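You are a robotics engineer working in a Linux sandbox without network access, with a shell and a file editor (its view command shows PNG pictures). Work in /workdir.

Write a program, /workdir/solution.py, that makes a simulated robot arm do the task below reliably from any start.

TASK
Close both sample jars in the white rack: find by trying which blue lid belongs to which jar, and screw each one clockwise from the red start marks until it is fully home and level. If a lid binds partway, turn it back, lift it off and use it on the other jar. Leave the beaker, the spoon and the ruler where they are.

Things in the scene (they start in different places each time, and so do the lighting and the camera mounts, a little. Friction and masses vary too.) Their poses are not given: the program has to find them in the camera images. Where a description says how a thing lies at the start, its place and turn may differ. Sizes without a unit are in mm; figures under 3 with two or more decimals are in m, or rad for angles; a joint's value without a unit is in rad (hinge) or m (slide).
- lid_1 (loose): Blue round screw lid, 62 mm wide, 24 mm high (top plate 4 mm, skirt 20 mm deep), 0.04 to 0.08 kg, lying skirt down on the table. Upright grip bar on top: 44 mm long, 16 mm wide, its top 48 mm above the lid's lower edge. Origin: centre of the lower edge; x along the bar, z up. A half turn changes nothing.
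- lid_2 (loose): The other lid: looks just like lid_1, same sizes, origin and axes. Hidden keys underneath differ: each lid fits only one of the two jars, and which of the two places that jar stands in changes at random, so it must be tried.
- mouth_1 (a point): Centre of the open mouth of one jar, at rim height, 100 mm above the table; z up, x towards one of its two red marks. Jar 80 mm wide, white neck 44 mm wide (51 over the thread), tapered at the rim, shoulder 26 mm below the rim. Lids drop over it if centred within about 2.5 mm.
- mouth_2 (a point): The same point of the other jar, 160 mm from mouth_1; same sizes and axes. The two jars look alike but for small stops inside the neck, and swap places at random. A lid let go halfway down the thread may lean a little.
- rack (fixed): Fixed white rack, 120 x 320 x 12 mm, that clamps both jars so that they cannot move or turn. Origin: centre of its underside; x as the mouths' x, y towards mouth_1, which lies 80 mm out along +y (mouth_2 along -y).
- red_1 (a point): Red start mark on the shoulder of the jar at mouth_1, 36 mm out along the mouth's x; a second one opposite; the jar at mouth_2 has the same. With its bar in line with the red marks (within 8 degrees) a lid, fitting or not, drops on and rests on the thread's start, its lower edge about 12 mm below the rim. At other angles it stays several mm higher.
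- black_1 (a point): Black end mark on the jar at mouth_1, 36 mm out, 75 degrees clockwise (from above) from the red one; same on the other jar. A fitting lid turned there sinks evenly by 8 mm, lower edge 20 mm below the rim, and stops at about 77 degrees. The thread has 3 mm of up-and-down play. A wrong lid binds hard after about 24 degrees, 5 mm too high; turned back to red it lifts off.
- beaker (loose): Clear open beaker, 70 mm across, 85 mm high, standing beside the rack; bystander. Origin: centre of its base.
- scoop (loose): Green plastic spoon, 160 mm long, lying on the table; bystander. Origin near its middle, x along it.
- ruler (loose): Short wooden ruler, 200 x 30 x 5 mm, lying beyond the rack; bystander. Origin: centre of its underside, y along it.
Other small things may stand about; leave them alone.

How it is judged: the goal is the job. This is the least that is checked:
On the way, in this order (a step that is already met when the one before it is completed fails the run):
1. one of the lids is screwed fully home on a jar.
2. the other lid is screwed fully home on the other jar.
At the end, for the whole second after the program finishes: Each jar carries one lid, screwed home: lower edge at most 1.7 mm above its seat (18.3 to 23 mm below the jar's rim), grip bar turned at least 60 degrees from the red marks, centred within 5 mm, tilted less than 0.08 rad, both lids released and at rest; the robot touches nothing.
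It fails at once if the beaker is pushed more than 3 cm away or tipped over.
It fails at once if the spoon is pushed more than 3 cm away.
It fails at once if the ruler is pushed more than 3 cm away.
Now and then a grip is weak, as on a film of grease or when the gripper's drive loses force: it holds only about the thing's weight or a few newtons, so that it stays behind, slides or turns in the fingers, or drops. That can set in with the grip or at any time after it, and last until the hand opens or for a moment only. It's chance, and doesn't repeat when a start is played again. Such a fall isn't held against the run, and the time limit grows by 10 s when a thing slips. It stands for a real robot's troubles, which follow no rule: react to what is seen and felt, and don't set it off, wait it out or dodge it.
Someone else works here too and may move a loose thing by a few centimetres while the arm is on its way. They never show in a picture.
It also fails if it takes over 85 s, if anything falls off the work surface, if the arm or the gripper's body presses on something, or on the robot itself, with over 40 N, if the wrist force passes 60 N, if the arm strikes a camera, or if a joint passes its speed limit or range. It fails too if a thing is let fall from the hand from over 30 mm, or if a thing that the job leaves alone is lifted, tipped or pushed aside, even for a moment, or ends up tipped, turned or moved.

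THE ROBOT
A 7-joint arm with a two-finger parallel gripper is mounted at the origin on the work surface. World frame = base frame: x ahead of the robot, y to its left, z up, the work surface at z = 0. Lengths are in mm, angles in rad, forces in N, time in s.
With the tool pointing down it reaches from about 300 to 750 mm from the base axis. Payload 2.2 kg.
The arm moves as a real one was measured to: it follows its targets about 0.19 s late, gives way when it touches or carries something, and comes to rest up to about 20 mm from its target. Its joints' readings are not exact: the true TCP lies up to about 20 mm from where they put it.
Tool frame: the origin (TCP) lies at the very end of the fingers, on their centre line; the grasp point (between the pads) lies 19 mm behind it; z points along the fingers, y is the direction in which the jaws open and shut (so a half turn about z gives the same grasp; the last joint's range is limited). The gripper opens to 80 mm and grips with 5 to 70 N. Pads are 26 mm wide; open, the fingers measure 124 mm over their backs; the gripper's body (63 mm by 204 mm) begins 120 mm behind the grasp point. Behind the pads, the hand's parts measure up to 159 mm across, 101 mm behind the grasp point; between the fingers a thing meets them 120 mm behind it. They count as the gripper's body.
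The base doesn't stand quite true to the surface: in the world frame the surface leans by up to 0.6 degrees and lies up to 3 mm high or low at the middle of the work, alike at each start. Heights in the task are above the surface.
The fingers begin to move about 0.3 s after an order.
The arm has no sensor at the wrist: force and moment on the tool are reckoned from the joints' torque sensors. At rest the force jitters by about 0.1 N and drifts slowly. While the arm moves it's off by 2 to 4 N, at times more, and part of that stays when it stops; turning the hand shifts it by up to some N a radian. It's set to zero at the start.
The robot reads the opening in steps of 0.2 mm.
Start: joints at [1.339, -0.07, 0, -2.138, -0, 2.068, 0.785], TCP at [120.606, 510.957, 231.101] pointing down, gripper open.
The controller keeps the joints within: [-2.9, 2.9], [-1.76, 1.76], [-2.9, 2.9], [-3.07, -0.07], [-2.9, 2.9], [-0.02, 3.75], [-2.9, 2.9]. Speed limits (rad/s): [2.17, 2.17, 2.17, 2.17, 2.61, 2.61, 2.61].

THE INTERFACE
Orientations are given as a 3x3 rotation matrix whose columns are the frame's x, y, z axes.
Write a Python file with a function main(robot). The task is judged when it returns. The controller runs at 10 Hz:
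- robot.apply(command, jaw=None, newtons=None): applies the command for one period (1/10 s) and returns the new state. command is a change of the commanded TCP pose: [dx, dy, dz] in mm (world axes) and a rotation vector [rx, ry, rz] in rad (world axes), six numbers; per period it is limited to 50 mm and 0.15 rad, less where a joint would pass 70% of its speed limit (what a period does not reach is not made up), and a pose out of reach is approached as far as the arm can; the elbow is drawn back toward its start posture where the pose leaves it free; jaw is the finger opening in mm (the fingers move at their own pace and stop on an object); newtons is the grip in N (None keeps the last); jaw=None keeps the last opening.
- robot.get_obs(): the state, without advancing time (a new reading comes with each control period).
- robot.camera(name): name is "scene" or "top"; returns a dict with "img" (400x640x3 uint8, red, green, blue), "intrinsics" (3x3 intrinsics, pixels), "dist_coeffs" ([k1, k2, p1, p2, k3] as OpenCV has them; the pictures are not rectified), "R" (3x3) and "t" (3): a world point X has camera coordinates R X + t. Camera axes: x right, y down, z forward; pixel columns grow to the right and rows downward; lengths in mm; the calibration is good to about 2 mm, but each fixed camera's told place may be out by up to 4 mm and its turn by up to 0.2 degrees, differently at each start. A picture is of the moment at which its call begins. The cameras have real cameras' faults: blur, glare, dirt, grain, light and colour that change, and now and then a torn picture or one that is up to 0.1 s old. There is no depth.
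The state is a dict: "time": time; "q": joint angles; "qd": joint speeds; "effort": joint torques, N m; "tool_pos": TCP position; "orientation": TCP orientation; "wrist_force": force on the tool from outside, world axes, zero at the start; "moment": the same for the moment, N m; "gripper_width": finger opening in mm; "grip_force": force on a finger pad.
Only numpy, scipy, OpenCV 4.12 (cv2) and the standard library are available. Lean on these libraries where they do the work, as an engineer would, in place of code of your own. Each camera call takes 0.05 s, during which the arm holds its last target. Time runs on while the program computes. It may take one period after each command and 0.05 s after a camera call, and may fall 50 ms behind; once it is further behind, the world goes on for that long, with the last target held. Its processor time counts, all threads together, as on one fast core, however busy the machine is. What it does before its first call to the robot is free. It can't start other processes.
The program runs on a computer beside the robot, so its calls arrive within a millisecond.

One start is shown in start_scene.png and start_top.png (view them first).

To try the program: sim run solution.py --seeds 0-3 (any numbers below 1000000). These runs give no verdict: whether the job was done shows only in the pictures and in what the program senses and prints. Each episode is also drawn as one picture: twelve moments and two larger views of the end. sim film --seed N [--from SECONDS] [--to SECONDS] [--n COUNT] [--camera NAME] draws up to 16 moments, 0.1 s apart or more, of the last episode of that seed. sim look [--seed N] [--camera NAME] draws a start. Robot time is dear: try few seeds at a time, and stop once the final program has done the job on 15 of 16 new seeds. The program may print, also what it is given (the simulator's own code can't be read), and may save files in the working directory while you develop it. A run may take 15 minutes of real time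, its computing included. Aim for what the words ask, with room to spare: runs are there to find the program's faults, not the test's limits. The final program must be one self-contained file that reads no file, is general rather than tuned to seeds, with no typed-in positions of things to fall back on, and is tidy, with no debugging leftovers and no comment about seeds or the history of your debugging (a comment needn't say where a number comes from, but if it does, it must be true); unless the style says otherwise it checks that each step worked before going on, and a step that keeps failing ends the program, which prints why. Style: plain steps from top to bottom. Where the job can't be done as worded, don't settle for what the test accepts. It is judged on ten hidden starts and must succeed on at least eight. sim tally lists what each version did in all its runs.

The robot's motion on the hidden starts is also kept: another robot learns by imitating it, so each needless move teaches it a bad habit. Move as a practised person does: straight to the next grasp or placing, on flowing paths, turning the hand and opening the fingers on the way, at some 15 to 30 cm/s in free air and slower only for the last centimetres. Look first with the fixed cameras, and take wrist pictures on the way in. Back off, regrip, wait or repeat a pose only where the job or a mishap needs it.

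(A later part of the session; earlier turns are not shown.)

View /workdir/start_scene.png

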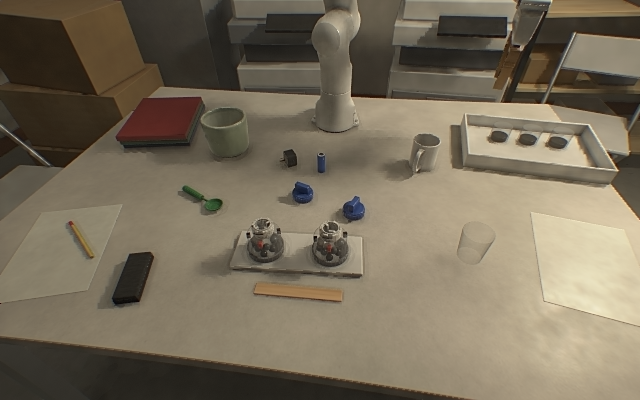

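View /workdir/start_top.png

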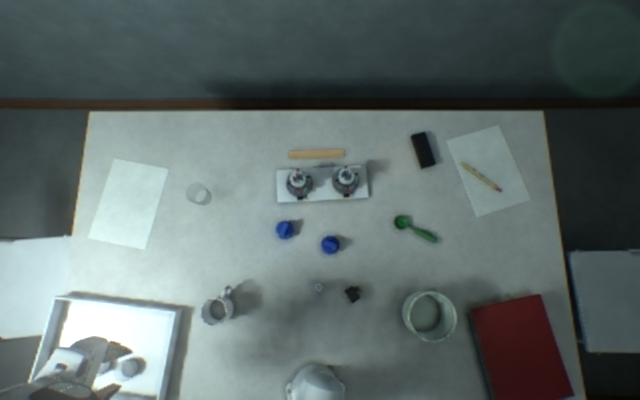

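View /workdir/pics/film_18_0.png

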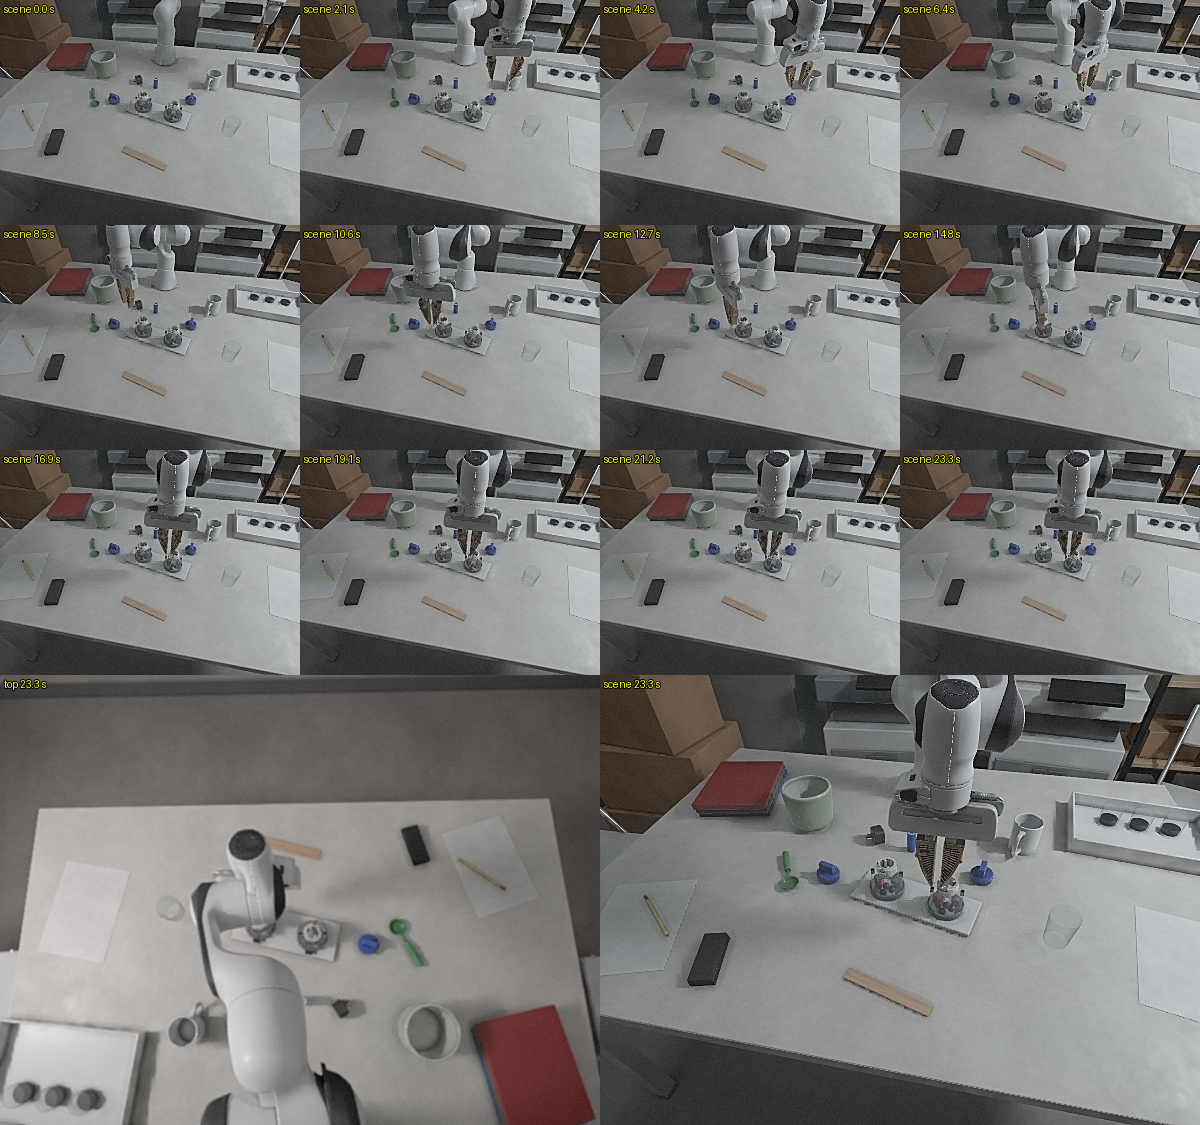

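```bash
cd /workdir; cat > v2.py <<'E'
import pickle,glob,cv2,numpy as np
out=[]
fs=sorted(glob.glob('data/g_*'))
for i in (1,3,8,12):
    d=pickle.load(open(fs[i],'rb'))
    im=np.mean([c['img'] for c in d['scene']],0).astype(np.float32)
    r=cv2.GaussianBlur(im[...,0]-im[...,1],(0,0),1);r[:170]=0;r[:,:200]=0;r[:,450:]=0;r[r>200]=0
    r-=np.maximum(0,cv2.GaussianBlur(im[...,1]-im[...,2],(0,0),1))
    y,x=np.unravel_index(r.argmax(),r.shape)
    a=im[y-32:y+20,x-24:x+24]
    out.append(np.vstack([cv2.resize(a[...,::-1]*1.3,None,fx=10,fy=10,interpolation=cv2.INTER_NEAREST),cv2.resize(np.dstack([a[...,0]-a[...,1]]*3)*3+60,None,fx=10,fy=10,interpolation=cv2.INTER_NEAREST)]))
cv2.imwrite('pics/a.png',np.hstack(out).clip(0,255))
E
python3 v2.py 2>/dev/null
```

View /workdir/pics/a.png

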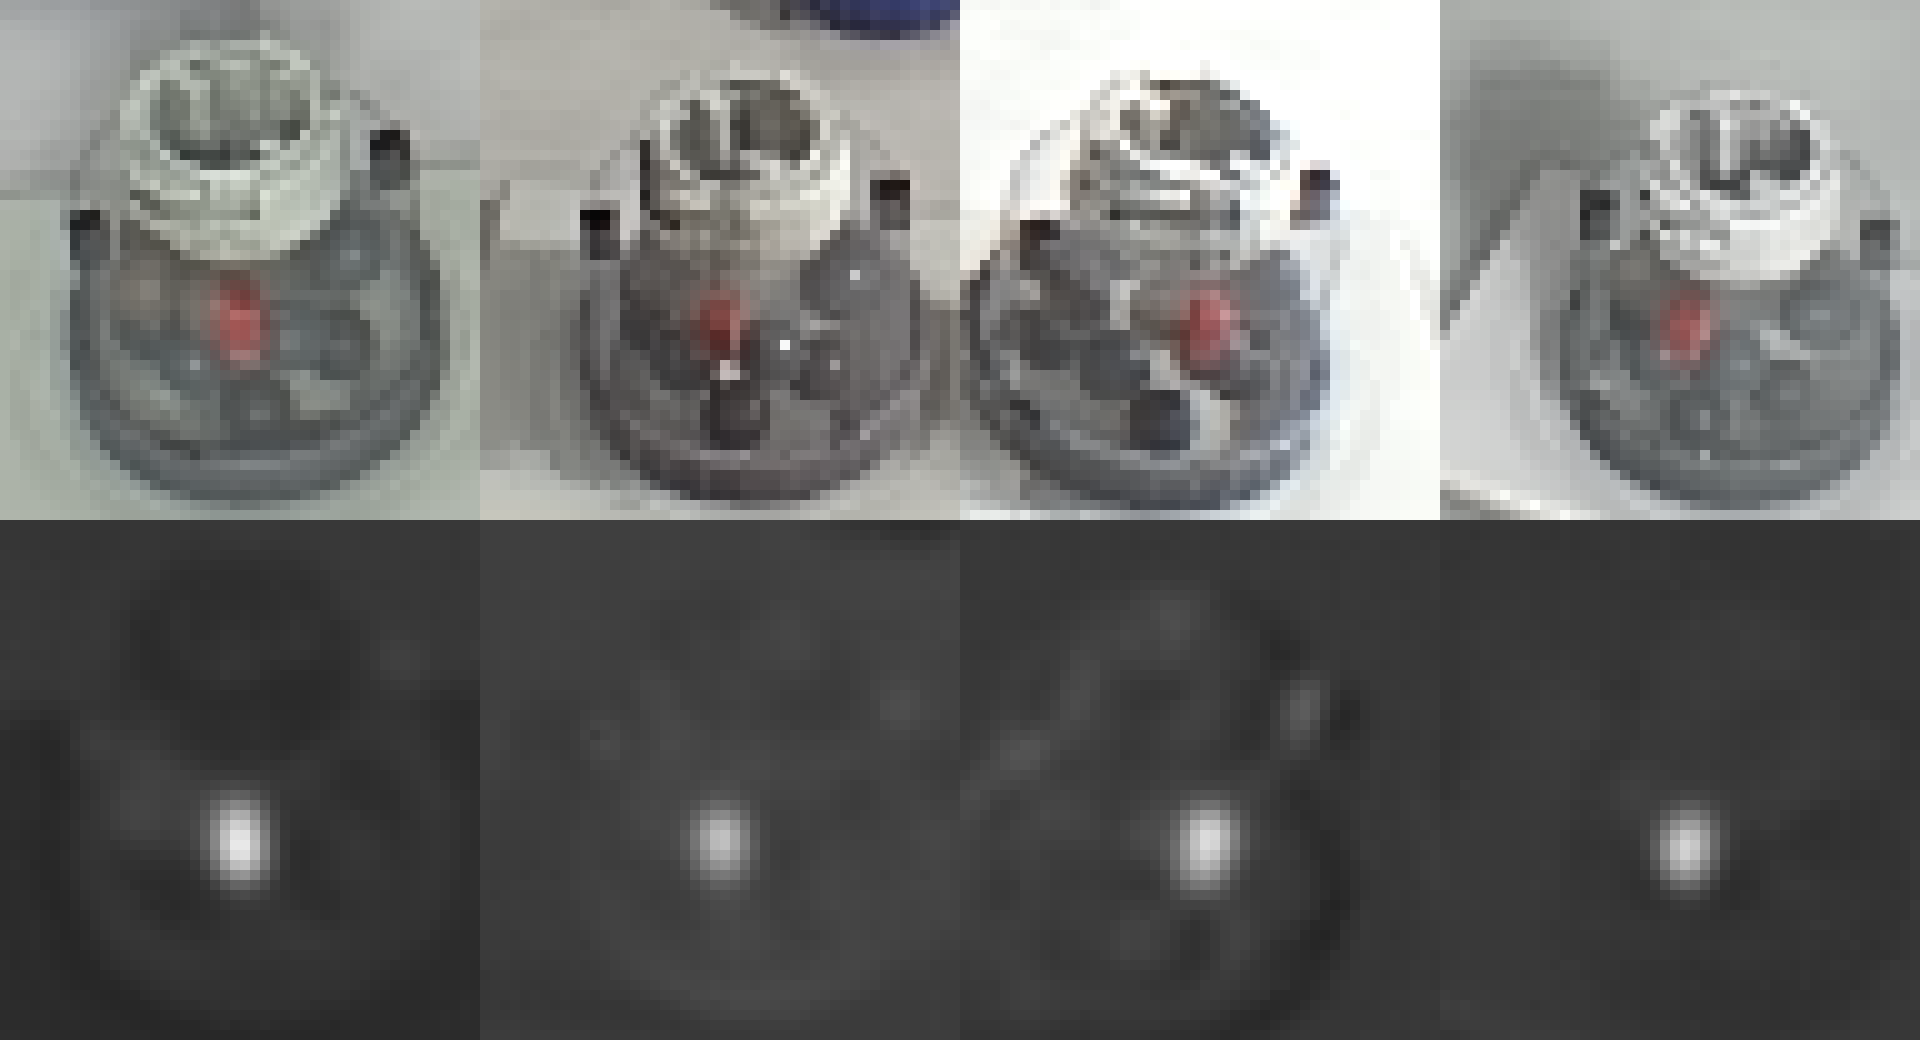

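```bash
cd /workdir; cat > per.py <<'E'
import itertools
import cv2
import numpy as np
from scipy.optimize import least_squares
from scipy.spatial.transform import Rotation
from scipy.special import expit

UP = np.array([0.0, 0.0, 1.0])
MARK_R, MARK_Z, RIM_Z = 36.0, 73.0, 100.0


def turn(yaw):
    return Rotation.from_rotvec(yaw * UP).as_matrix()


def cylinder(radius, z0, z1):
    a = np.linspace(0, 2 * np.pi, 24, endpoint=False)
    return np.array([[radius * np.cos(t), radius * np.sin(t), z] for z in (z0, z1) for t in a])


LID = [cylinder(31, 0, 24), np.array(list(itertools.product((-22, 22), (-8, 8), (24, 48))), float)]
JAR = [cylinder(41, 0, 76), cylinder(26, 76, 100)]
FINGER = [(0, 11, 1.5), (40, 13, 20), (80, 13, 33), (115, 13, 37)]


def placed(parts, pos, rot):
    return [p @ rot.T + pos for p in parts]


def fingers(width, F=None):
    return [np.array([[sx * half, side * (width / 2 + y), -back] for back, half, thick in (F or FINGER)
                      for sx in (-1, 1) for y in (0, thick)]) for side in (-1, 1)]


class View:
    def __init__(self, shot):
        self.img = shot["img"].astype(np.float32)
        self.K, self.dist = np.array(shot["intrinsics"], float), np.array(shot["dist_coeffs"], float)
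        self.R, self.t = np.array(shot["R"], float), np.array(shot["t"], float)
        self.rvec = cv2.Rodrigues(self.R)[0]
        self.eye = -self.R.T @ self.t
        r, g, b = cv2.split(self.img)
        self.blue, self.red, self.orange = b - (r + g) / 2, r - g, r - b

    def pixels(self, points):
        return cv2.projectPoints(np.reshape(points, (-1, 3)).astype(float), self.rvec, self.t, self.K, self.dist)[0][:, 0]

    def at_height(self, pixel, z):
        x, y = cv2.undistortPoints(np.array([[pixel]], float), self.K, self.dist)[0, 0]
        ray = self.R.T @ [x, y, 1]
        return self.eye + ray * (z - self.eye[2]) / ray[2]

    def distance(self, parts, grid):
        """Pixels from each grid point to the outline of convex parts, negative inside."""
        best = np.full(len(grid), np.inf)
        for part in parts:
            px = self.pixels(part)
            hull = px[cv2.convexHull(px.astype(np.float32), returnPoints=False)[:, 0]]
            edge = np.roll(hull, -1, 0) - hull
            normal = edge[:, ::-1] * [1, -1] / (np.linalg.norm(edge, axis=1, keepdims=True) + 1e-9)
            best = np.minimum(best, (normal @ grid.T - (normal * hull).sum(1)[:, None]).max(0))
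        return best

    def window(self, parts, margin):
        px = self.pixels(np.vstack(parts))
        lo = np.clip(px.min(0) - margin, 0, [638, 398]).astype(int)
        hi = np.clip(px.max(0) + margin, lo + 1, [639, 399]).astype(int)
        return np.mgrid[lo[0]:hi[0] + 1, lo[1]:hi[1] + 1].reshape(2, -1).T

    def fit(self, colour, shape, starts, hidden=(), margin=6, soft=0.55, steps=None):
        grid = self.window([p for s in starts for p in shape(s)], margin)
        if len(hidden):
            grid = grid[self.distance(hidden, grid) > 1.5]
        seen = colour[grid[:, 1], grid[:, 0]]
        ground, top = np.percentile(seen, [25, 95])
        seen = (seen - ground) / max(top - ground, 10)
        slope = np.c_[np.ones(len(grid)), (grid - grid.mean(0)) / 20]

        def residual(x):
            mask = expit(-self.distance(shape(x), grid) / soft)
            basis = np.c_[slope * mask[:, None], 1 - mask]
            weights = np.linalg.solve(basis.T @ basis + 1e-3 * np.eye(4), basis.T @ seen)
            residual.w = weights
            return basis @ weights - seen
        x0 = min(starts, key=lambda s: np.sum(residual(s) ** 2))
        r = least_squares(lambda d: residual(x0 + d - 100), np.full(len(x0), 100.), loss="soft_l1", f_scale=0.2, diff_step=1e-3, max_nfev=12, ftol=1e-3, xtol=1e-5)
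        x = x0 + r.x - 100
        res = residual(x)
        return x, 1 - res.var() / seen.var(), residual.w[0] * (top - ground)


def blobs(colour, level, least, most):
    n, labels, stats, centres = cv2.connectedComponentsWithStats((colour > level).astype(np.uint8))
    return [(centres[i], stats[i]) for i in range(1, n) if least <= stats[i, 4] <= most]


def find_rack(view):
    red = cv2.GaussianBlur(view.red, (0, 0), 1.0) - cv2.GaussianBlur(view.red, (0, 0), 4.0)
    peaks = np.argwhere((red == cv2.dilate(red, np.ones((7, 7)))) & (red > 8))
    marks = []
    for v, u in peaks:
        p = view.at_height((u, v), MARK_Z)
        if 300 < np.hypot(p[0], p[1]) < 850 and p[0] > 250 and 6 < u < 633 and 6 < v < 393:
            w = np.maximum(red[v - 5:v + 6, u - 5:u + 6] - 0.3 * red[v, u], 0)
            m = cv2.moments(w)
            r, g, b = view.img[v - 1:v + 2, u - 1:u + 2].mean((0, 1))
            if r - g > 1.5 * abs(g - b):
                marks.append((red[v, u], view.at_height((u - 5 + m["m10"] / m["m00"], v - 5 + m["m01"] / m["m00"]), MARK_Z)))
    pairs = [(min(s, t), a, b) for (s, a), (t, b) in itertools.permutations(marks, 2)
             if abs(np.linalg.norm(a - b) - 160) < 6 and a[1] > b[1]]
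    s, a, b = max(pairs, key=lambda p: p[0])
    yaw = np.arctan2(*(a - b)[1::-1]) - np.pi / 2
    centre = (a + b) / 2 + turn(yaw) @ [-MARK_R, 0, RIM_Z - MARK_Z]
    return [centre + turn(yaw) @ [0, y, 0] for y in (80, -80)], yaw, (round(s), len(pairs), len(marks), np.linalg.norm(a - b).round(1))
E
cat > t1.py <<'E'
from per import *
import pickle,glob,time
np.set_printoptions(suppress=True,linewidth=200,precision=1)
out=[]
for f in sorted(glob.glob('data/g_*')):
    d=pickle.load(open(f,'rb'));print(f)
    for k in range(2):
        s=View(d['scene'][k]);t=View(d['top'][k])
        m,yaw,info=find_rack(s);print('  rack',m[0],round(np.degrees(yaw),1),info)
        hid=[p for c in m for p in placed(JAR,c-100*UP,np.eye(3))]
        bl=cv2.GaussianBlur(t.blue,(0,0),1);bl=bl-cv2.medianBlur(np.clip(bl+128,0,255).astype(np.uint8),61)+128
        im=cv2.resize(d['scene'][k]['img'][...,::-1],None,fx=5,fy=5,interpolation=cv2.INTER_CUBIC);cr=[]
        for c,st in blobs(bl,22,100,700):
            p=t.at_height(c,24)
            t0=time.time()
            xt,qt,at=t.fit(t.blue,lambda x:placed(LID[:1],np.r_[x[:2],0],np.eye(3)),[p[:2]],soft=.8)
            sh=lambda x:placed(LID,np.r_[x[:2],0],turn(x[2]/30))
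            x,q,a=s.fit(s.blue,sh,[np.r_[xt,y*30] for y in np.arange(8)*np.pi/8],hid)
            x,q,a=s.fit(s.blue,sh,[np.r_[x[:2],y*30] for y in np.arange(12)*np.pi/12],hid)
            print('     ',xt,'%.2f'%qt,st[4],'|',x[:2]-xt,'%.0f'%(np.degrees(x[2]/30)%180),'%.2f %.0f'%(q,a),'%.0fms'%((time.time()-t0)*1e3))
            for part in sh(x):
                cv2.polylines(im,[cv2.convexHull((s.pixels(part)*5+2).astype(np.int32))],True,(0,255,255))
            u=(s.pixels(np.r_[x[:2],24])[0]*5).astype(int);cr.append(im[u[1]-100:u[1]+100,u[0]-100:u[0]+100])
        if k==0: out+=cr
out+=[out[0]*0]*(-len(out)%8)
cv2.imwrite('pics/a.png',np.vstack([np.hstack(out[i:i+8]) for i in range(0,len(out),8)]))
E
OMP_NUM_THREADS=1 python3 t1.py
```

View /workdir/pics/a.png

```text
data/g_1799216971401.pkl
  rack [537.9 111.3 100. ] -14.0 (24, 1, 5, np.float64(160.0))
      [ 475.7 -210.1] 0.96 334 | [-6.  -4.7] 72 0.96 51 30ms
      [404.5 194.9] 0.95 294 | [-7.1  1.4] 167 0.95 54 29ms
  rack [538.5 111.5 100. ] -13.9 (27, 1, 5, np.float64(159.7))
      [ 475.7 -210. ] 0.96 329 | [-6.3 -4.8] 71 0.96 51 31ms
      [404.4 194.8] 0.95 287 | [-7.3  1.6] 167 0.95 55 30ms
data/g_1799216971483.pkl
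  rack [667.   85.1 100. ] 13.1 (34, 1, 9, np.float64(158.3))
      [ 526.4 -157.3] 0.96 259 | [12.5 -7.3] 47 0.95 50 38ms
      [496.5 190.1] 0.95 231 | [11.9 -5.7] 107 0.95 56 35ms
  rack [667.   85.1 100. ] 13.1 (34, 1, 8, np.float64(158.4))
      [ 526.4 -157.3] 0.96 267 | [12.5 -7.4] 46 0.95 49 39ms
      [496.5 190.1] 0.95 231 | [12.  -5.7] 107 0.95 55 35ms
      [ 119.8 -765.4] 0.38 152 | [87.2 18.7] 2 0.41 12 40ms
data/g_1799217018970.pkl
  rack [572.1  15.4 100. ] -11.7 (26, 1, 8, np.float64(158.6))
      [387.3 259.6] 0.94 197 | [1.2 3.3] 165 0.95 42 26ms
      [ 383.3 -204.1] 0.96 272 | [10.1  1.5] 153 0.97 54 28ms
      [-10.6 790.7] 0.37 119 | [13.4 -5.2] 50 0.09 4 24ms
  rack [572.1  15.4 100. ] -11.7 (28, 1, 8, np.float64(158.6))
      [387.2 259.7] 0.94 180 | [1.2 3.3] 166 0.94 43 27ms
      [ 383.3 -204.2] 0.96 260 | [10.1  1.6] 153 0.97 53 29ms
data/g_1799217019144.pkl
  rack [662.2 119.2 100. ] 2.2 (24, 1, 8, np.float64(158.8))
      [496.3 -42.7] 0.96 265 | [8.4 3.5] 130 0.94 46 36ms
      [367.6 223.1] 0.94 258 | [1.  4.2] 39 0.92 31 26ms
      [-29.9 778.4] 0.42 156 | [ 2.6 26.8] 45 0.10 -0 36ms
  rack [662.2 119.2 100. ] 2.2 (24, 1, 7, np.float64(158.9))
      [496.3 -42.5] 0.96 265 | [8.6 3.2] 130 0.94 46 35ms
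      [367.7 222.7] 0.94 260 | [1.  4.7] 40 0.91 32 27ms
      [-30.7 776.5] 0.43 152 | [ 2.3 27.5] 36 0.10 -0 37ms
data/g_1799217019349.pkl
  rack [589.9  48.2 100. ] -11.3 (19, 1, 7, np.float64(157.5))
      [441.5 227.8] 0.92 258 | [4.4 0.4] 110 0.91 29 32ms
      [ 364.4 -273.2] 0.94 256 | [3.3 6.1] 32 0.96 38 32ms
  rack [590.   48.2 100. ] -11.3 (19, 1, 5, np.float64(157.5))
      [442.4 226.8] 0.92 257 | [3.5 1.4] 110 0.92 29 31ms
      [ 363.6 -273.6] 0.94 263 | [4.1 6.6] 32 0.96 38 31ms
data/g_1799217019466.pkl
  rack [643.1 142.1 100. ] -6.4 (28, 2, 10, np.float64(158.9))
      [ 493.5 -129.1] 0.94 263 | [ 8.4 -2.4] 90 0.95 51 33ms
      [348.5 314.5] 0.91 290 | [-1.  -6.9] 48 0.96 50 34ms
  rack [642.6 142.  100. ] -6.0 (28, 2, 8, np.float64(159.0))
      [ 493.5 -129.3] 0.94 262 | [ 8.4 -2.1] 90 0.95 51 32ms
      [348.7 314.9] 0.91 292 | [-1.2 -7.3] 58 0.96 49 34ms
data/g_1799217024573.pkl
  rack [664.   71.5 100. ] -3.6 (23, 1, 4, np.float64(158.7))
      [526.1 -14.4] 0.96 282 | [10.   0.1] 169 0.96 36 36ms
      [415.8 282.9] 0.94 321 | [9.8 1.4] 155 0.95 39 33ms
      [ 48.9 592.3] 0.44 100 | [ 26.3 -14.3] 24 0.58 5 34ms
  rack [663.9  71.5 100. ] -3.6 (23, 1, 4, np.float64(159.3))
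      [526.9 -15.2] 0.96 278 | [9.4 0.9] 169 0.96 35 35ms
      [415.8 282.1] 0.94 318 | [9.7 2.4] 155 0.95 39 33ms
data/g_1799217024883.pkl
  rack [633.4 248.7 100. ] -7.8 (21, 1, 3, np.float64(159.6))
      [446.1 226.3] 0.96 324 | [5.7 2.8] 123 0.95 46 30ms
      [ 478.8 -233. ] 0.96 336 | [2.1 1.5] 85 0.95 39 26ms
      [-22.1 785. ] 0.40 141 | [28.2 -3.9] 60 0.05 4 28ms
  rack [633.4 248.7 100. ] -7.8 (21, 1, 3, np.float64(159.6))
      [446.1 226.4] 0.96 328 | [5.6 2.7] 123 0.95 46 30ms
      [ 478.9 -233. ] 0.96 335 | [1.9 1.5] 86 0.95 39 25ms
      [-22.5 784.1] 0.40 145 | [107.5 -20.9] 5 0.48 5 45ms
data/g_1799217025345.pkl
  rack [607.8 236.4 100. ] 7.1 (25, 1, 7, np.float64(158.4))
      [ 567.8 -224.6] 0.91 199 | [13.3  4.8] 0 0.96 49 38ms
      [333.5 300.1] 0.94 266 | [9.1 0.9] 58 0.94 46 29ms
  rack [607.8 236.4 100. ] 7.1 (25, 1, 7, np.float64(158.5))
      [ 568.1 -224.7] 0.92 211 | [13.   4.8] 0 0.96 49 39ms
      [333.6 299.9] 0.94 251 | [9.  1.1] 58 0.94 46 29ms
data/g_1799217025622.pkl
  rack [580.6 -33.4 100. ] 8.1 (25, 1, 7, np.float64(158.0))
      [  943.  -1095.5] 0.39 109 | [0. 0.] 0 0.00 -0 17ms
      [ 480.1 -227.8] 0.95 338 | [6.2 1.5] 21 0.97 58 30ms
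      [433.1 248.1] 0.96 364 | [-2.3  1.2] 79 0.95 54 28ms
      [ 63.  727.6] 0.34 174 | [  0.6 -10. ] 152 0.39 5 29ms
  rack [580.9 -33.3 100. ] 8.0 (25, 2, 8, np.float64(158.0))
      [ 1238.8 -1099. ] 0.34 120 | [0. 0.] 0 0.00 -0 13ms
      [ 482.8 -230.3] 0.95 352 | [3.5 4. ] 21 0.97 58 33ms
      [432.6 247.1] 0.96 368 | [-1.7  2.3] 79 0.95 55 27ms
      [ 62.2 725.7] 0.35 125 | [ 1.4 -8. ] 152 0.39 5 27ms
data/g_1799217030307.pkl
  rack [570.4  14.6 100. ] -9.7 (25, 1, 5, np.float64(157.9))
      [538.7 259.2] 0.95 336 | [4.  3.8] 73 0.94 45 29ms
      [ 364.2 -264.1] 0.96 326 | [6.6 4.6] 46 0.96 44 31ms
      [-24.7 801.2] 0.57 115 | [-17.4  -3.9] 10 0.25 2 32ms
  rack [570.4  14.7 100. ] -9.8 (25, 1, 5, np.float64(157.8))
      [538.6 258.8] 0.95 338 | [4.1 4.2] 74 0.94 45 27ms
      [ 364.4 -264. ] 0.96 329 | [6.5 4.6] 46 0.96 44 29ms
      [-24.8 801. ] 0.58 118 | [-16.3  -3. ] 10 0.21 3 31ms
data/g_1799217030802.pkl
  rack [584.1 -37.6 100. ] -13.2 (21, 1, 6, np.float64(157.4))
      [442.6 -14.9] 0.97 356 | [ 9.4 -0.8] 150 0.96 59 30ms
      [427.5 184.5] 0.97 327 | [9.5 1. ] 104 0.95 57 31ms
      [-18.  784.6] 0.40 212 | [69.7  1. ] 34 0.45 5 46ms
  rack [584.  -37.6 100. ] -13.2 (21, 2, 8, np.float64(157.5))
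      [442.4 -15.9] 0.97 342 | [9.4 0.2] 149 0.96 58 30ms
      [427.9 183.2] 0.98 320 | [9.2 2.3] 104 0.95 57 33ms
      [-17.8 785.8] 0.41 216 | [68.3 -0.8] 78 0.45 4 44ms
data/g_1799217031672.pkl
  rack [637.  183.2 100. ] -9.2 (22, 1, 6, np.float64(157.8))
      [465.4 114.4] 0.95 326 | [12.3  0. ] 103 0.94 36 33ms
      [ 409.5 -246.9] 0.95 324 | [10.2  2.2] 172 0.96 53 36ms
  rack [637.  183.2 100. ] -9.2 (22, 2, 6, np.float64(157.8))
      [465.2 114.4] 0.96 326 | [12.5 -0. ] 103 0.94 36 34ms
      [ 409.8 -246.6] 0.95 331 | [10.   1.8] 172 0.96 53 37ms
data/g_1799217031797.pkl
  rack [611.7  96.1 100. ] -6.7 (27, 2, 7, np.float64(158.4))
      [486.6 183.2] 0.95 262 | [ 0.5 -0.2] 78 0.94 46 27ms
      [ 434.2 -189.6] 0.94 258 | [2.8 2.6] 170 0.95 47 32ms
  rack [611.6  96.  100. ] -6.7 (27, 1, 8, np.float64(158.5))
      [486.6 184.8] 0.96 272 | [ 0.6 -1.6] 78 0.94 46 27ms
      [ 433.8 -190.3] 0.94 261 | [3.2 3.3] 169 0.95 46 32ms
data/g_1799217035248.pkl
  rack [662.6 172.  100. ] 10.8 (27, 2, 11, np.float64(159.0))
      [ 508.3 -146.5] 0.94 276 | [ 5.5 -0.5] 17 0.95 46 38ms
      [373.  210.7] 0.95 316 | [ 4.4 -2.1] 60 0.96 44 25ms
  rack [662.2 172.  100. ] 10.8 (32, 1, 8, np.float64(159.5))
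      [ 508.1 -147.3] 0.94 251 | [6.1 0.7] 15 0.95 41 34ms
      [373.  210.8] 0.95 313 | [ 5.6 -2.8] 63 0.96 41 27ms
data/g_1799217035678.pkl
  rack [661.4 103.3 100. ] -12.6 (23, 1, 6, np.float64(157.9))
      [450.6  54.3] 0.96 273 | [10.3 -0.9] 124 0.94 46 37ms
      [417.7 -48.9] 0.96 299 | [ 8.3 -0.7] 135 0.92 47 28ms
  rack [661.5 103.4 100. ] -12.7 (22, 1, 7, np.float64(157.9))
      [450.7  54.5] 0.97 276 | [10.4 -1.1] 124 0.94 46 35ms
      [417.7 -48.8] 0.96 302 | [ 8.3 -0.8] 135 0.92 47 26ms
```

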